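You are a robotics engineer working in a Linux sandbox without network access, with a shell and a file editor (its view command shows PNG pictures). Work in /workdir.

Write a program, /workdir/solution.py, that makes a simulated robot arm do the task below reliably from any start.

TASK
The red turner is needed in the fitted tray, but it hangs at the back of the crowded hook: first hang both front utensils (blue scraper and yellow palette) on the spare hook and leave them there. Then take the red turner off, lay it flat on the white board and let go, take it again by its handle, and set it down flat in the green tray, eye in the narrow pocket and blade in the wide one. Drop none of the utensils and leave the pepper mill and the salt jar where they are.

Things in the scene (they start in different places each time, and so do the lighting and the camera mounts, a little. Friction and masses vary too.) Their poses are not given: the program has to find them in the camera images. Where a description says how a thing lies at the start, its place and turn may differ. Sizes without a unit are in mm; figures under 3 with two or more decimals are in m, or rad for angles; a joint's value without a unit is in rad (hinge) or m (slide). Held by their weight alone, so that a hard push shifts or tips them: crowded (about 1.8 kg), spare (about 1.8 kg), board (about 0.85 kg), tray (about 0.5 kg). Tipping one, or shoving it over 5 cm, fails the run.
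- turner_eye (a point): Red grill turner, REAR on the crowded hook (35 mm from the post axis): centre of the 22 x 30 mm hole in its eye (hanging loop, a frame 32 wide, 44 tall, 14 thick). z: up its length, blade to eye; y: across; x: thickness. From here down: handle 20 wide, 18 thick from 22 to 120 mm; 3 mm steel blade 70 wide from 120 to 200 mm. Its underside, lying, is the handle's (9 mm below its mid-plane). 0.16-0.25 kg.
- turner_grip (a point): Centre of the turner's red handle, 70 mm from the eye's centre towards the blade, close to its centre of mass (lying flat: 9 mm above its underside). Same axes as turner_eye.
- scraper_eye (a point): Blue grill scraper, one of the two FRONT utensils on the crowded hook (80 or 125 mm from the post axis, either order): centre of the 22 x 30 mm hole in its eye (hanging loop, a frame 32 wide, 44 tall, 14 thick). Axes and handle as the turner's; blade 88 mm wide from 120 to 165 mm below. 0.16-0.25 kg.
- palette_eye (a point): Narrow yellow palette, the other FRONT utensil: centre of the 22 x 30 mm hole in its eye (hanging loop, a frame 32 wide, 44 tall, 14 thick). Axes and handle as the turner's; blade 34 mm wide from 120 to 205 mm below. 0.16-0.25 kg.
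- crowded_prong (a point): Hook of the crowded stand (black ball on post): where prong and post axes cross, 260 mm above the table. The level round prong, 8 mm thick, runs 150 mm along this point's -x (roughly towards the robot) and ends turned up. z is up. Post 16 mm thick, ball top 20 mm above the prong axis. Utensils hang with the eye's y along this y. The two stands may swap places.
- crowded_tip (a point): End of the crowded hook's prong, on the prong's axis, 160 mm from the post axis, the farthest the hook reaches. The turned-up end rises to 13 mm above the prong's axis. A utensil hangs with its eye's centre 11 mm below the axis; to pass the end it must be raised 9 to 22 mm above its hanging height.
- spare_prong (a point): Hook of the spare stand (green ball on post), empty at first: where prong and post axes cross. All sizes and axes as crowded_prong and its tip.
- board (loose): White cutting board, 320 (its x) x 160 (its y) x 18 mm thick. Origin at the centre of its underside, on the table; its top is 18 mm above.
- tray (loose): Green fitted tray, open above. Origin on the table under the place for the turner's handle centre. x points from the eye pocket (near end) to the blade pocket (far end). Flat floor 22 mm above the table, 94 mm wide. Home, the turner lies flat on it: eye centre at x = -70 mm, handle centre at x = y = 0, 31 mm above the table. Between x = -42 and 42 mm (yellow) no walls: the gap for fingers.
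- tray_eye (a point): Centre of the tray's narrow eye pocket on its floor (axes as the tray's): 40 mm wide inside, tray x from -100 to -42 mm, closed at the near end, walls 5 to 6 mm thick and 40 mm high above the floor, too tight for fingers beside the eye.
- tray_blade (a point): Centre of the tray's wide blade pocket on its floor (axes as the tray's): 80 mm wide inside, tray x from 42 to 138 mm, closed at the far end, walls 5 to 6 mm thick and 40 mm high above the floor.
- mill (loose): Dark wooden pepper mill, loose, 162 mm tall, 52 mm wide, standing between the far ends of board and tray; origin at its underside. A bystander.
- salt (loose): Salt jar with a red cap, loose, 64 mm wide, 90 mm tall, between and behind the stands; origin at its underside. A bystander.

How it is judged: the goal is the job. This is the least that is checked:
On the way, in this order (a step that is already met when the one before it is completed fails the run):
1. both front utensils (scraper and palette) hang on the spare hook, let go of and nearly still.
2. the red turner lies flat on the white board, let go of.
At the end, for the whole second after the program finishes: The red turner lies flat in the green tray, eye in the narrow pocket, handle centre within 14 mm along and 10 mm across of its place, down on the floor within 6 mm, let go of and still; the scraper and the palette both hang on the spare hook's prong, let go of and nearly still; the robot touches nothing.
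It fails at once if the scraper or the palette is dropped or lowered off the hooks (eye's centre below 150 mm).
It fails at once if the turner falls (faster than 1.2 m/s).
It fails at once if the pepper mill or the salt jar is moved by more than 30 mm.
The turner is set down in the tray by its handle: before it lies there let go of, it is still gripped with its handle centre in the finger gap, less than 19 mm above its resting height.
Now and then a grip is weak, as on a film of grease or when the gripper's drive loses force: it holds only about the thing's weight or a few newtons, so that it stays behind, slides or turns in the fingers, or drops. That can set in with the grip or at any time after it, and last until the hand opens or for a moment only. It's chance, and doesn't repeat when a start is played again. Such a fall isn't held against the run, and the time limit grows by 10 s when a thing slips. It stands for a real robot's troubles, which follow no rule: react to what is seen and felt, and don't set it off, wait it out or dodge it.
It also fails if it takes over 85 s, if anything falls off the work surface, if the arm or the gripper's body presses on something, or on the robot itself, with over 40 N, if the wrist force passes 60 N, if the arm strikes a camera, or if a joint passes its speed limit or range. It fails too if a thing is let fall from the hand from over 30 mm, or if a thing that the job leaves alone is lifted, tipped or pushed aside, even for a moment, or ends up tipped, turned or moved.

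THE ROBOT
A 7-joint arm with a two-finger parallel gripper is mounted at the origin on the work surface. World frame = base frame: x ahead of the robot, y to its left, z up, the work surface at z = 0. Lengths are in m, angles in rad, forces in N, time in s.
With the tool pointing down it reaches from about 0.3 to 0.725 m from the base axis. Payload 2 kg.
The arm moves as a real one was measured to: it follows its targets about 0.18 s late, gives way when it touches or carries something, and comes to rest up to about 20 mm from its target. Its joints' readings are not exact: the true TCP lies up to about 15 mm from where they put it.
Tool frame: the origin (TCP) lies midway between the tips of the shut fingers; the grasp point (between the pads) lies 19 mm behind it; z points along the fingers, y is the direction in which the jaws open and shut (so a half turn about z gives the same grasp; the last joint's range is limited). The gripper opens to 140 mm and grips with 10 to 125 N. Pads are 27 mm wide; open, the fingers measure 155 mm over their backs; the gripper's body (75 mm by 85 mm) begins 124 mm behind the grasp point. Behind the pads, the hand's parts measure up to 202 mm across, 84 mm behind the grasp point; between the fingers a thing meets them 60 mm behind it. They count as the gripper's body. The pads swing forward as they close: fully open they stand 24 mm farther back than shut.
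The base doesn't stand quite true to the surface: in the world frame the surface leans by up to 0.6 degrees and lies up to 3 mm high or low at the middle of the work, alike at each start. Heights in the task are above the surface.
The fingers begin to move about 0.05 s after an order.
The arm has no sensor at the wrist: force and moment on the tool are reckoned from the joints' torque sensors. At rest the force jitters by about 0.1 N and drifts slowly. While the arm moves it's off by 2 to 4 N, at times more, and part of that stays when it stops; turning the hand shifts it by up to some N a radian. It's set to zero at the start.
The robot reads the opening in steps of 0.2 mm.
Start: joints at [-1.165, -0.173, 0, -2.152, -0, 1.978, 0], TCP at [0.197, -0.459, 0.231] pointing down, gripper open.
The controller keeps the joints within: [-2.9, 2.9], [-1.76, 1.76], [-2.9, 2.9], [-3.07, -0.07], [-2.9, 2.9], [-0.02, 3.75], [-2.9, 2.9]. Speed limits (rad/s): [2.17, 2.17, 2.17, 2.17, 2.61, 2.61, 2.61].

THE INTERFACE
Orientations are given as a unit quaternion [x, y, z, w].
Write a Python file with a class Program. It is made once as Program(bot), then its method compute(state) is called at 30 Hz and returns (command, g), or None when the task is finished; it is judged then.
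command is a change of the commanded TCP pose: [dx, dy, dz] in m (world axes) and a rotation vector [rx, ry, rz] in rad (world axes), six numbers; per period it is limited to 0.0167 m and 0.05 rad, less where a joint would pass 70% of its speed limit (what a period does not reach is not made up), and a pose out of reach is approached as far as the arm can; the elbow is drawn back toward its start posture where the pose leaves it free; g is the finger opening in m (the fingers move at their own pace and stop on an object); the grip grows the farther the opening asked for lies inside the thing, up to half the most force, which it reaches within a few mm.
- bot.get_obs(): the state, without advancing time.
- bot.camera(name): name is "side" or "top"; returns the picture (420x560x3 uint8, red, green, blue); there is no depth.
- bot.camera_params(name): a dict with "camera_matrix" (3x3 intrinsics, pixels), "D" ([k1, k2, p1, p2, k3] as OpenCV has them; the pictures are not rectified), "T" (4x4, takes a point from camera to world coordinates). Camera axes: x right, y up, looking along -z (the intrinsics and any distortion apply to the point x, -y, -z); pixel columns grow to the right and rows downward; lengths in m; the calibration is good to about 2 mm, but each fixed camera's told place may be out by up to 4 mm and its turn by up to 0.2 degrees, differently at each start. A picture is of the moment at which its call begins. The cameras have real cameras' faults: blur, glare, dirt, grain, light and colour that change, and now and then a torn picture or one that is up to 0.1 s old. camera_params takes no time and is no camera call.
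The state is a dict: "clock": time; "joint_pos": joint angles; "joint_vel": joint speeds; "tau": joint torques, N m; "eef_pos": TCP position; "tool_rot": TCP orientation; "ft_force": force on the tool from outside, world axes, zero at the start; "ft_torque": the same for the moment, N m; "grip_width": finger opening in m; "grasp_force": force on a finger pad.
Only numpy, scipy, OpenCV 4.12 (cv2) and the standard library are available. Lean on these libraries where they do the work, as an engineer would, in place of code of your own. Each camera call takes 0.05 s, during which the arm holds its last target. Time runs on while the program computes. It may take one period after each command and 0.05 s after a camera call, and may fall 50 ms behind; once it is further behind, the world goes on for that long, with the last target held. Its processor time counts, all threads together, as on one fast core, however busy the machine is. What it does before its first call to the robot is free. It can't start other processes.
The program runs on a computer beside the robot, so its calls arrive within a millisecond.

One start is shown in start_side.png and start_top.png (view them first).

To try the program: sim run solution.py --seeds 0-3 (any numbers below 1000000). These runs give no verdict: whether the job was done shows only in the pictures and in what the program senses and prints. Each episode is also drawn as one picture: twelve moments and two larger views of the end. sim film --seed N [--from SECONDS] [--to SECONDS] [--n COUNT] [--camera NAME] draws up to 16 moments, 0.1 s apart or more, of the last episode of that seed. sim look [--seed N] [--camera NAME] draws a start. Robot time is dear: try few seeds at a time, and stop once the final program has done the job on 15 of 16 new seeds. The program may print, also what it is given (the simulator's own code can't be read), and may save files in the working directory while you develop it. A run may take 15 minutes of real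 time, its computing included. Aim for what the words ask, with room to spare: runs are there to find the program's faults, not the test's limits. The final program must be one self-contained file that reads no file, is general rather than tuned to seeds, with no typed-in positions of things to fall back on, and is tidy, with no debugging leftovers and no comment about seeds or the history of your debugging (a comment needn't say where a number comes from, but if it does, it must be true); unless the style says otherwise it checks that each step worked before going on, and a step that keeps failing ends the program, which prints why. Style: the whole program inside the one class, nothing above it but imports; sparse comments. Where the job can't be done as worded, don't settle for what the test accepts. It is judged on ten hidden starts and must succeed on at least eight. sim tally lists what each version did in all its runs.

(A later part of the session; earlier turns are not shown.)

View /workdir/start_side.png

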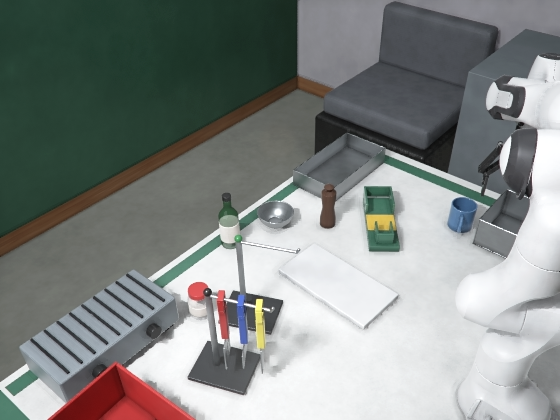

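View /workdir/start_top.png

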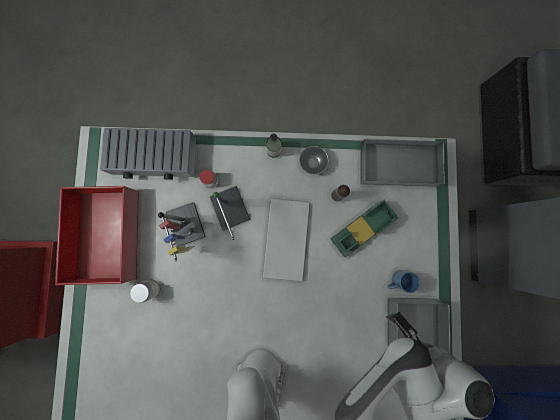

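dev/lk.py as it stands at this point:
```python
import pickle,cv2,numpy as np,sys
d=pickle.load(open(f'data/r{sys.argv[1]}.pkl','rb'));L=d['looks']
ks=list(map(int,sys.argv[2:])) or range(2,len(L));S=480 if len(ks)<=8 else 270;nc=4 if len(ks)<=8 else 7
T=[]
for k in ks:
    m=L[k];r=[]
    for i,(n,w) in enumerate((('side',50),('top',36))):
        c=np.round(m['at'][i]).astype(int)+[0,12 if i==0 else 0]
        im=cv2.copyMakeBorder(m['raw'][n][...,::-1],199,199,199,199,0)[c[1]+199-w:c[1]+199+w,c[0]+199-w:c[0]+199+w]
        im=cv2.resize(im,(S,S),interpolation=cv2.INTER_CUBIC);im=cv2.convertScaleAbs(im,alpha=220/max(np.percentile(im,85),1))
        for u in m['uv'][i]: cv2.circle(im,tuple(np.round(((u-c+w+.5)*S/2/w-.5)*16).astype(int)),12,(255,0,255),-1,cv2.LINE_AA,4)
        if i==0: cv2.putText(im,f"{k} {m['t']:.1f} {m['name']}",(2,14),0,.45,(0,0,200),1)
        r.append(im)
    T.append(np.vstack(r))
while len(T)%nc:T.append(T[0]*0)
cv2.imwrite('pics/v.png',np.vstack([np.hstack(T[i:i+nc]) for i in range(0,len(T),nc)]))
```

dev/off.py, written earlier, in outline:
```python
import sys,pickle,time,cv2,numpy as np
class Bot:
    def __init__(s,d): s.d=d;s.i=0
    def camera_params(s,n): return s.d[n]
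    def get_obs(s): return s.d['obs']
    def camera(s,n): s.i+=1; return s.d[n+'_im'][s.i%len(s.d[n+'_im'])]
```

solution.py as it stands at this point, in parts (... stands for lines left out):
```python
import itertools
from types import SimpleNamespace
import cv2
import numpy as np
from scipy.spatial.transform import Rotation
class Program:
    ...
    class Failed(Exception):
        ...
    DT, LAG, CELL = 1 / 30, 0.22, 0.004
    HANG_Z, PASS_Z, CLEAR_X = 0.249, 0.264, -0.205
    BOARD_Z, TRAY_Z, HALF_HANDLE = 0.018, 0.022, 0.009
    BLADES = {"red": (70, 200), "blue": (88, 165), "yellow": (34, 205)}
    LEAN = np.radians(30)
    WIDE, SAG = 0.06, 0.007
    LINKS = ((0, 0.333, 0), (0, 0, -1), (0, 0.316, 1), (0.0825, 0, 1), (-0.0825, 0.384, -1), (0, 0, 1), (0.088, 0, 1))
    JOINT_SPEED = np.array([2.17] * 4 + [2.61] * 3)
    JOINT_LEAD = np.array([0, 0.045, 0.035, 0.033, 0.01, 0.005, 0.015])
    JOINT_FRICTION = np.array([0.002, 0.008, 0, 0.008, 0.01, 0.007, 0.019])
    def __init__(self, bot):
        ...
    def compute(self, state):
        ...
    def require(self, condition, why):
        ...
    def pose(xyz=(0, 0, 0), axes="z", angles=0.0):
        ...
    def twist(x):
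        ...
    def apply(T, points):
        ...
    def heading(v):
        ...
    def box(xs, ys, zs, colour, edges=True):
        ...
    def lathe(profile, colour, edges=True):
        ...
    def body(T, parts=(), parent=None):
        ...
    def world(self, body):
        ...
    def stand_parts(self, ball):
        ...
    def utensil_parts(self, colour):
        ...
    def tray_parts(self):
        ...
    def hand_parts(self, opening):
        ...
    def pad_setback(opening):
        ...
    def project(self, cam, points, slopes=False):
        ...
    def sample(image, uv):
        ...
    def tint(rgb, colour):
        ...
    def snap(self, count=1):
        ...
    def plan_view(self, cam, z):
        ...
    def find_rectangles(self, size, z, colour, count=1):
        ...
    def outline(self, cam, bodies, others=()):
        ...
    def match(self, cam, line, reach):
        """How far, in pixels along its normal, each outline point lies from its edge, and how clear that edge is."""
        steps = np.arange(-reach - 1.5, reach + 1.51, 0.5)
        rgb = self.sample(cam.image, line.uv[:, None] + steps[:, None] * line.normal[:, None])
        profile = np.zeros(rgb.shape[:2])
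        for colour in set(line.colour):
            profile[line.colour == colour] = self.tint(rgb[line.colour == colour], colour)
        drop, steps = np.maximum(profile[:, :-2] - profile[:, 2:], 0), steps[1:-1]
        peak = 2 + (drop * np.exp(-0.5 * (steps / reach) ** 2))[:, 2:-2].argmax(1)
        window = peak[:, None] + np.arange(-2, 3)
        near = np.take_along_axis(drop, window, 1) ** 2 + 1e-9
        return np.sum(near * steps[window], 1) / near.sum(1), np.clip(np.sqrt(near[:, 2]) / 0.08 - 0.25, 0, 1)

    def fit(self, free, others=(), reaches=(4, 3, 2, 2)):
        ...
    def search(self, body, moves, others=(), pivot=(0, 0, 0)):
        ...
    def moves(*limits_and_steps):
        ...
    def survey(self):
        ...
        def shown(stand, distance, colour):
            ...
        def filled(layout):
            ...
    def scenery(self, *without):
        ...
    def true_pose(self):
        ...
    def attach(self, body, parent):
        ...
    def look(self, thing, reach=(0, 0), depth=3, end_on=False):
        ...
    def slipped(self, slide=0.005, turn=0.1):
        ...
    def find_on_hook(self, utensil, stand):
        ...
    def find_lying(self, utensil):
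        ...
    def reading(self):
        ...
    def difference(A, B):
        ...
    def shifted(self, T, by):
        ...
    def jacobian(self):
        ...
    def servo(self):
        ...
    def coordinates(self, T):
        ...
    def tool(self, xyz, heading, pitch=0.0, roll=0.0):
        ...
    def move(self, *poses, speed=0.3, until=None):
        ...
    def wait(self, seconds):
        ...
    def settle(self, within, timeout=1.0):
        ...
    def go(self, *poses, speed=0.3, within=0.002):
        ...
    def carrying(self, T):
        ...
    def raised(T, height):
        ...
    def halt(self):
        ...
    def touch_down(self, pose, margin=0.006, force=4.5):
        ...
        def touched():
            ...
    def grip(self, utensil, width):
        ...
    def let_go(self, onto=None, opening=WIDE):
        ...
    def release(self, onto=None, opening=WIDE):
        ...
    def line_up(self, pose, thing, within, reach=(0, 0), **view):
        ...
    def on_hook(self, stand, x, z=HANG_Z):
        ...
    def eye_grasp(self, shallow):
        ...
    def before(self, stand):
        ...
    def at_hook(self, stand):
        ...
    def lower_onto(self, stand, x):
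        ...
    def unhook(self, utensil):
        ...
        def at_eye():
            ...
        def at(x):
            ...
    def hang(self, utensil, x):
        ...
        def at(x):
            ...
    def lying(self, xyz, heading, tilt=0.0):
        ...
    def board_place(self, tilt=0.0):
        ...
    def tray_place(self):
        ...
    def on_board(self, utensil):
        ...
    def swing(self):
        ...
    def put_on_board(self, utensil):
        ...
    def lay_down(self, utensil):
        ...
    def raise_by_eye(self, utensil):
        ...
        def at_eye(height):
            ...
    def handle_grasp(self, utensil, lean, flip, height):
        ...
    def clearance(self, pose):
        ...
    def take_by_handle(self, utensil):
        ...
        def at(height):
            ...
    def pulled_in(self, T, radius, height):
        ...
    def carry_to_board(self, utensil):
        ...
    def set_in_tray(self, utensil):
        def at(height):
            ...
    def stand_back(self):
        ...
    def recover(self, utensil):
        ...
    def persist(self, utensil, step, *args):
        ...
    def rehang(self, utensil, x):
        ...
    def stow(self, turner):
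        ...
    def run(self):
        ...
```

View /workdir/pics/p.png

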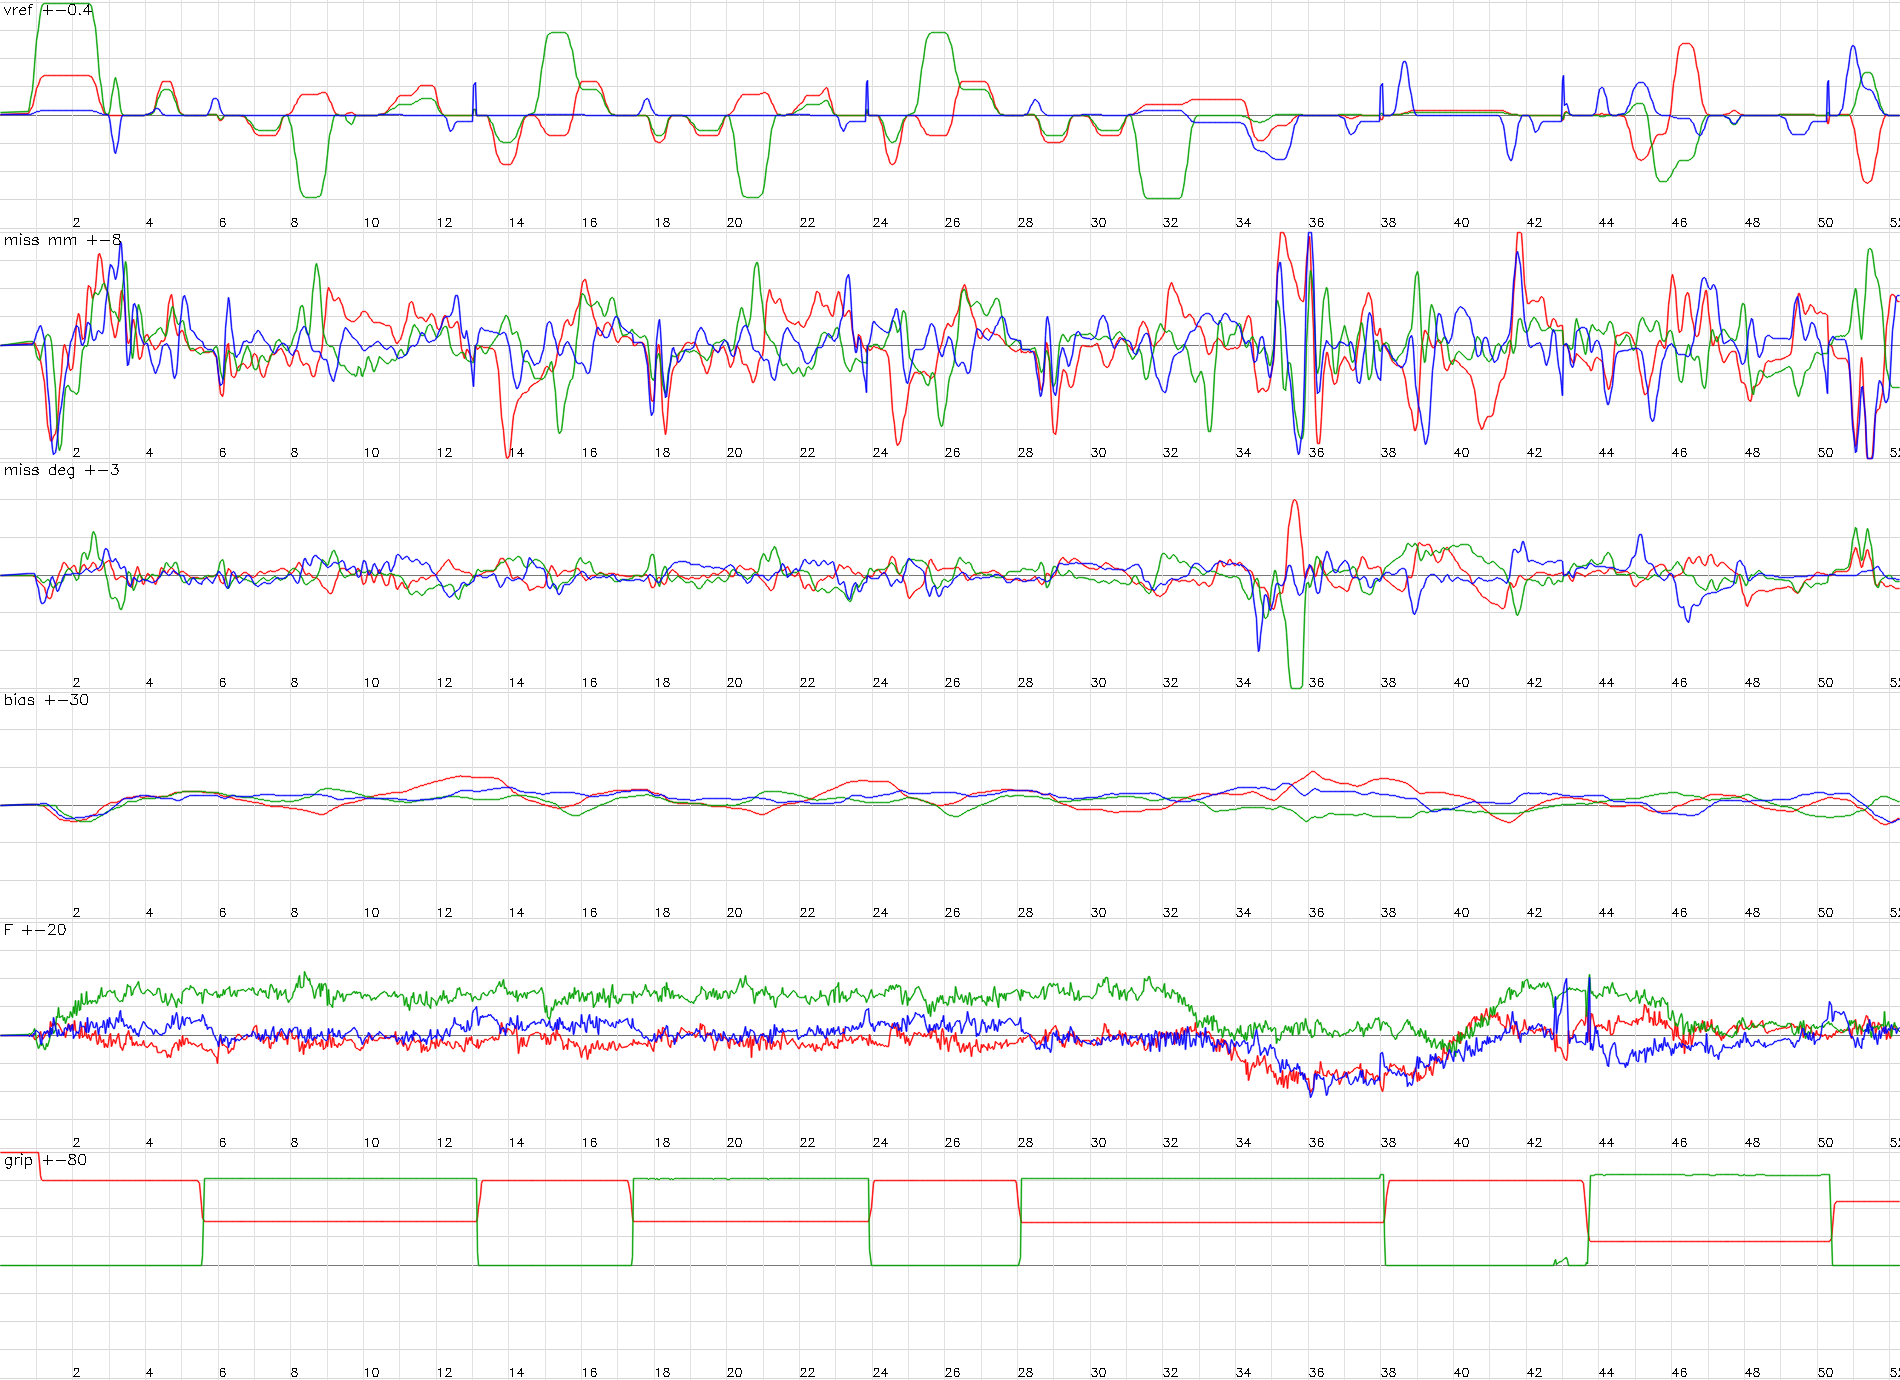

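```bash
cd /workdir; python3 dev/lk.py 1.1915 9 10 12 19; cp pics/v.png pics/v1.png; python3 dev/lk.py 1.2058 16 17 18 19; python3 -c "
import cv2,numpy as np;cv2.imwrite('pics/v.png',np.vstack([cv2.imread('pics/v1.png'),cv2.imread('pics/v.png')]))"
```

View /workdir/pics/v.png

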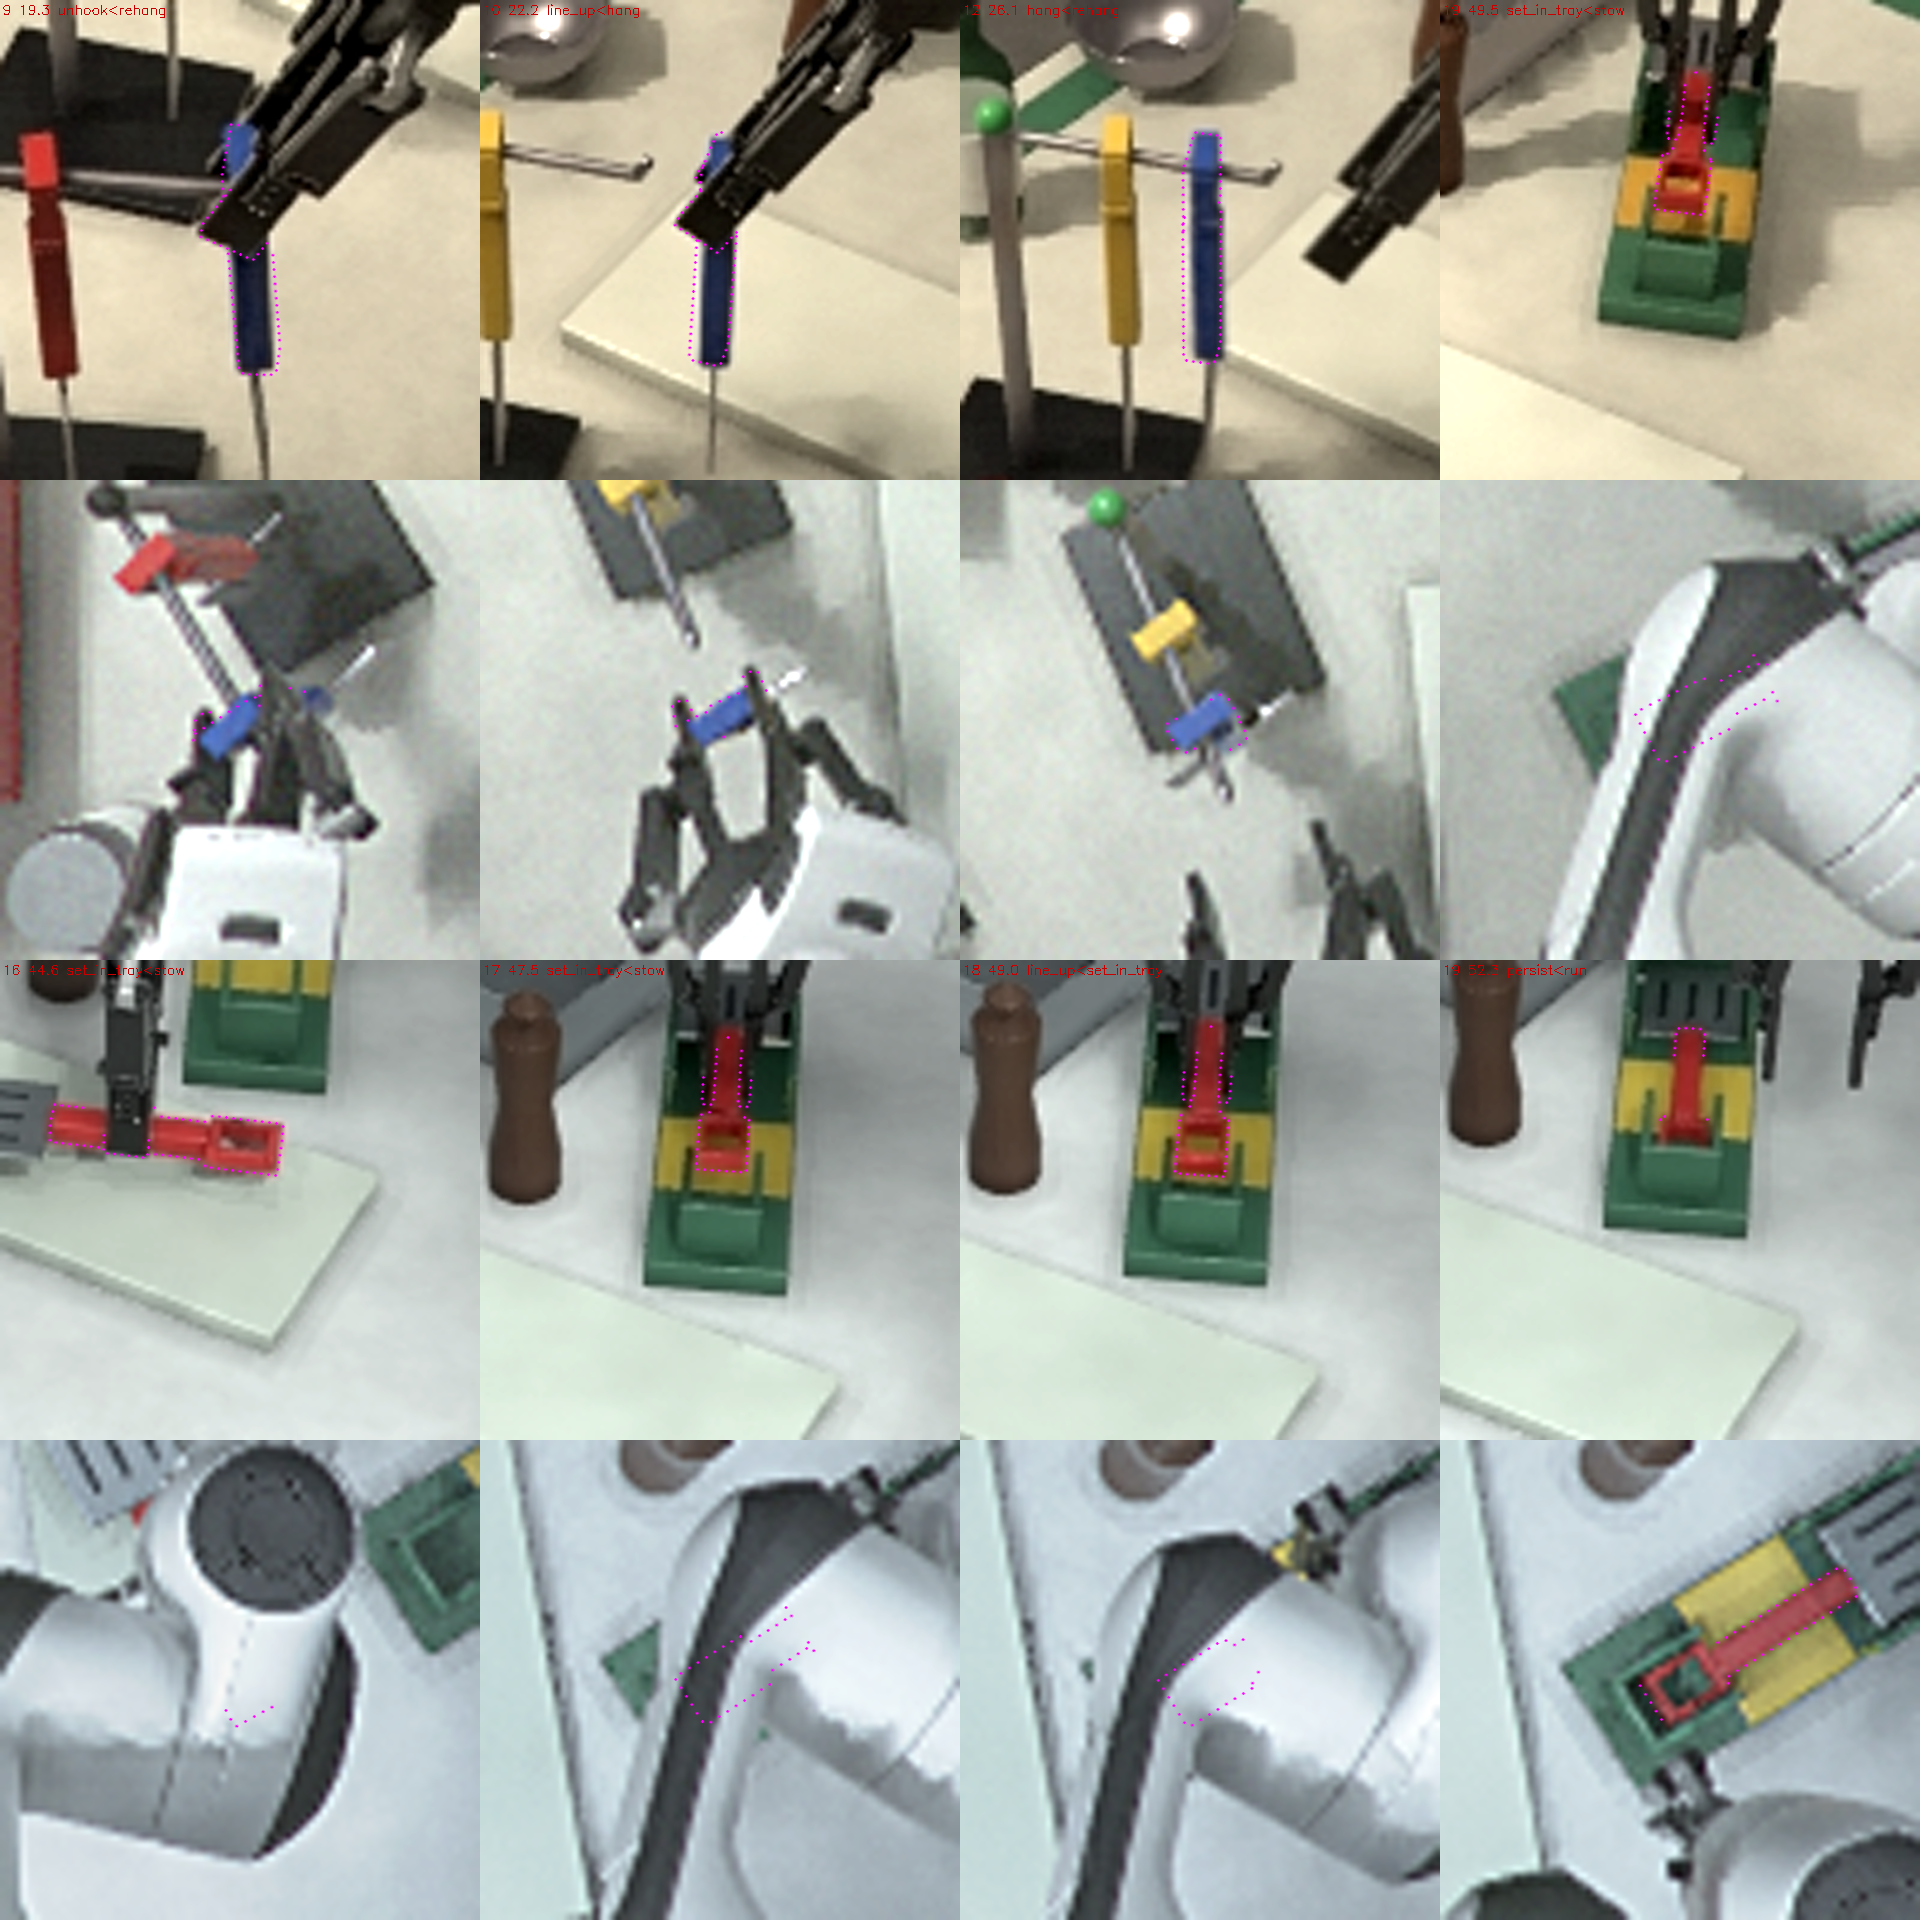

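```bash
cd /workdir; cp solution.py dev/old.py; python3 - <<'E'
s=open('solution.py').read()
i=s.index("        steps = np.arange(-reach");j=s.index("    def fit(")
s=s[:i]+'''        steps = np.arange(-reach - 2.5, reach + 2.51, 0.5)
        rgb = self.sample(cam.image, line.uv[:, None] + steps[:, None] * line.normal[:, None])
        tint, rows = np.zeros(rgb.shape[:2]), np.arange(len(rgb))[:, None]
        for colour in set(line.colour):
            tint[line.colour == colour] = self.tint(rgb[line.colour == colour], colour)
        at = np.arange(5, len(steps) - 5)
        drop = tint[:, at - 2] - tint[:, at + 2]
        peak = at[(drop * np.exp(-0.5 * (steps[at] / reach) ** 2)).argmax(1)][:, None]
        clear = np.clip((tint[rows, peak - 3] - tint[rows, peak + 3])[:, 0] / 0.12 - 0.25, 0, 1)
        # Colour is smeared, so the edge is placed by the whole step from inside to outside.
        window = peak + np.arange(-3, 4)
        step = rgb[rows, peak - 3] - rgb[rows, peak + 3]
        rise = np.maximum(np.sum((rgb[rows, window - 1] - rgb[rows, window + 1]) * step, 2), 0) ** 3 + 1e-12
        return np.sum(rise * steps[window], 1) / rise.sum(1), clear

'''+s[j:]
open('solution.py','w').write(s)
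E
cat > dev/replay.py <<'E'
from off import *
from scipy.spatial.transform import Rotation as Ro
import solution,old
for key in sys.argv[1:]:
  r=pickle.load(open(f'data/r{key}.pkl','rb'))
  for k,m in enumerate(r['looks']):
    if len(m['bodies'])!=2 or m['st']['grip_width']>.04: continue
    o=''
    for M in (old,solution):
        d=dict(r['cp'],side_im=[m['raw']['side']],top_im=[m['raw']['top']],obs=m['st'])
        P=M.Program(Bot(d));P.snap()
        for c,T in zip(P.cams,m['cams']):c.T=T
        sc={c:P.tint(P.sample(P.cams[0].image,P.project(P.cams[0],P.apply(m['bodies'][1],[(0,0,-.1),(0,0,-.04)]))[None]),c).mean() for c in ('red','blue','yellow')}
        col=max(sc,key=sc.get);h=P.body(m['bodies'][0],P.hand_parts(m['st']['grip_width']));u=P.body(np.linalg.inv(h.T)@m['bodies'][1],P.utensil_parts(col),h)
        for i in range(2):seen=P.fit([(h,(3,3,3,.6,.6,.6)),(u,(2,.1,2,.1,3,.1))],(),(3,2,2))
        T=np.linalg.inv(u.T);df=P.difference(h.T,P.reading())
        o+=f" | {np.round(seen*100).astype(int).ravel()} {df[:3]*1e3} {np.degrees(df[5]):.1f} {T[[0,2],3]*1e3} {np.degrees(np.arctan2(T[0,2],-T[2,2])):.1f}"
    print(k,col,o)
E
python3 dev/replay.py 1.1915 1.2058 1.2272 | sed 's/  */ /g'
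```

```text
4 yellow | [70 67 83 63] [-0.36 -0.86 -4.7 ] 0.7 [ 4.64 -19.11] 30.5 | [61 64 81 66] [-0.5 -0.64 -4.72] 0.7 [ 4.66 -18.57] 30.5
5 yellow | [83 80 88 64] [ 0.34 0.71 -4.28] 0.4 [ 4.9 -15.56] 29.9 | [83 80 78 64] [ 0.23 0.69 -4.33] 0.4 [ 4.88 -15.29] 30.1
6 yellow | [83 81 89 71] [ 0.45 0.84 -4.71] 0.5 [ 5.28 -16.8 ] 29.9 | [83 80 72 64] [ 0.37 0.8 -4.87] 0.5 [ 5.09 -16.53] 30.1
9 blue | [62 66 33 64] [-0.46 -1.43 -5.69] 0.3 [ 4.97 -18.32] 29.1 | [59 60 40 60] [-0.44 -1.61 -5.71] 0.3 [ 6.18 -18.38] 30.3
10 blue | [80 80 47 73] [-0.05 1.2 -4.37] 0.3 [ 6.12 -20.06] 27.7 | [72 80 47 60] [-0.18 1.17 -4.64] 0.3 [ 6.82 -19.13] 30.2
11 blue | [72 77 40 71] [ 0.53 0.75 -5.02] 0.3 [ 5.26 -19.91] 28.6 | [74 69 63 79] [ 0.33 0.85 -5.06] 0.4 [ 6.35 -18.74] 29.5
14 red | [62 65 85 65] [ 0.23 -1.54 -6.11] 0.7 [ -0.06 -19.02] 29.8 | [70 65 82 68] [ 0.14 -1.32 -5.84] 0.7 [ -0.99 -19.17] 30.7
15 red | [84 82 91 93] [ 6.09 -2.24 -4.66] 0.1 [ 4.33 -17.58] 28.4 | [81 82 92 93] [ 6.03 -2.1 -4.89] 0.0 [ 3.65 -16.92] 29.1
18 red | [79 0 94 0] [ 2.57 1.15 -6.9 ] 0.2 [ 4.38 -69.6 ] 89.9 | [84 0 94 0] [ 2.56 1.1 -6.93] 0.2 [ 4.44 -69.36] 90.1
19 red | [71 13 85 2] [ 3.86 2.76 -7.37] 0.3 [ 4.05 -69.72] 87.6 | [69 12 89 1] [ 4.04 2.84 -7.11] 0.3 [ 3.89 -69.83] 87.6
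20 red | [73 2 89 4] [ 4.21 2.2 -8.01] 0.4 [ 3.96 -69.2 ] 89.1 | [65 0 81 1] [ 3.65 3.45 -8.59] 0.4 [ 5.39 -70.28] 91.3
4 blue | [66 71 82 73] [ 0.52 0.89 -5.9 ] 0.6 [ 6.07 -18.13] 30.1 | [52 76 84 64] [ 0.99 1.32 -5.69] 0.6 [ 6.28 -17.64] 30.1
5 blue | [81 80 85 66] [ 1.04 3.92 -4.88] 0.5 [ 6.57 -16.96] 30.2 | [81 80 84 66] [ 1.09 3.88 -5.05] 0.4 [ 5.95 -16.74] 30.3
6 blue | [78 80 85 67] [ 1.67 4.21 -4.83] 0.4 [ 6.8 -16.94] 30.0 | [78 80 85 56] [ 1.8 4.01 -5.19] 0.4 [ 6.08 -16.64] 30.1
9 yellow | [68 63 87 64] [ 0.73 1.26 -5.17] 0.6 [ 5.63 -18.17] 29.7 | [51 69 85 64] [ 1.22 1.86 -4.78] 0.5 [ 5.88 -17.52] 29.6
10 yellow | [81 79 87 69] [ 1.53 4.61 -5.03] 0.4 [ 5.9 -17.71] 29.8 | [81 79 82 67] [ 1.7 4.38 -5.3 ] 0.4 [ 5.55 -17.54] 29.7
13 red | [72 68 87 58] [ 1.15 1.32 -4.6 ] 0.6 [ 0.96 -17.24] 29.8 | [69 54 89 50] [ 0.73 1.81 -4.08] 0.6 [ 0.72 -17.22] 29.7
14 red | [88 89 90 92] [ 5.84 0.93 -5.04] 0.4 [ 1.95 -17.88] 29.3 | [88 89 92 91] [ 5.84 1.34 -5.02] 0.4 [ 2.28 -16.96] 29.2
16 red | [81 0 94 0] [ 3.01 4.19 -7.03] 0.2 [ 5.35 -71.41] 89.6 | [81 0 95 0] [ 3.02 4.13 -7.15] 0.2 [ 5.35 -71.32] 89.9
17 red | [59 0 88 0] [-0.3 13.49 -7.39] 0.4 [ 10.2 -70.82] 86.9 | [52 0 90 1] [-0.21 13.48 -7.35] 0.4 [ 11.07 -70.64] 87.5
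18 red | [56 0 90 0] [-1.14 13.29 -7.38] 0.3 [ 11.05 -70.67] 87.6 | [52 0 78 0] [-1.49 14.34 -8.84] 0.3 [ 11.21 -70.81] 87.9
4 blue | [84 18 84 64] [ 5.19 4.17 -5.39] 0.5 [ 5.49 -18.71] 29.8 | [79 6 86 55] [ 4.96 4.55 -5.53] 0.5 [ 4.88 -18.63] 30.6
5 blue | [80 68 57 83] [ 4.08 2.24 -6.13] 0.4 [ 6.46 -20.51] 29.6 | [80 66 59 75] [ 4.11 2.27 -6.25] 0.4 [ 6.23 -20.18] 30.0
6 blue | [85 85 59 75] [ 4.53 2.08 -6.39] 0.4 [ 7.05 -20.26] 30.0 | [84 84 59 75] [ 4.62 1.98 -6.65] 0.4 [ 6.27 -19.81] 30.3
9 yellow | [86 30 83 73] [ 4.59 4.89 -4.7 ] 0.4 [ 7.32 -17.71] 30.1 | [81 12 85 55] [ 4.23 4.78 -4.82] 0.4 [ 7.19 -17.03] 30.5
10 yellow | [85 86 69 70] [ 4.43 2.33 -6.46] 0.5 [ 8.77 -19.98] 29.6 | [83 86 79 83] [ 4.35 2.37 -6.51] 0.4 [ 8.85 -19.38] 30.0
11 yellow | [86 86 60 83] [ 4.1 1.9 -6.71] 0.4 [ 8.28 -20.29] 30.0 | [81 86 60 80] [ 4.15 1.84 -6.91] 0.4 [ 8.5 -19.59] 30.1
14 red | [85 52 84 58] [ 4.47 4.61 -4.82] 0.4 [ 1.85 -18.91] 29.4 | [86 23 88 58] [ 4.64 4.27 -5.29] 0.3 [ 2.03 -18.47] 29.7
15 red | [83 85 86 92] [ 9.37 1.57 -5.34] 0.2 [ 0.61 -17.72] 31.1 | [83 81 88 93] [ 9.61 1.66 -5.67] 0.2 [ 0.44 -17.1 ] 31.8
17 red | [82 0 93 15] [ 6.87 6.37 -6.91] -0.0 [ 5.2 -72.03] 88.9 | [82 0 95 3] [ 6.65 6.8 -6.52] -0.1 [ 5.33 -71.62] 89.1
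18 red | [77 14 85 15] [ 8.63 4.94 -8.2 ] -0.3 [ 3.09 -71.17] 88.4 | [57 10 82 7] [ 8.45 5.73 -8.16] -0.2 [ 2.89 -71.29] 88.1
19 red | [84 3 82 25] [ 7.19 7.89 -7.03] -0.2 [ 3.83 -72.54] 90.9 | [64 0 65 13] [ 7.93 6.89 -9.68] -0.1 [ 4.4 -71.95] 92.4
```

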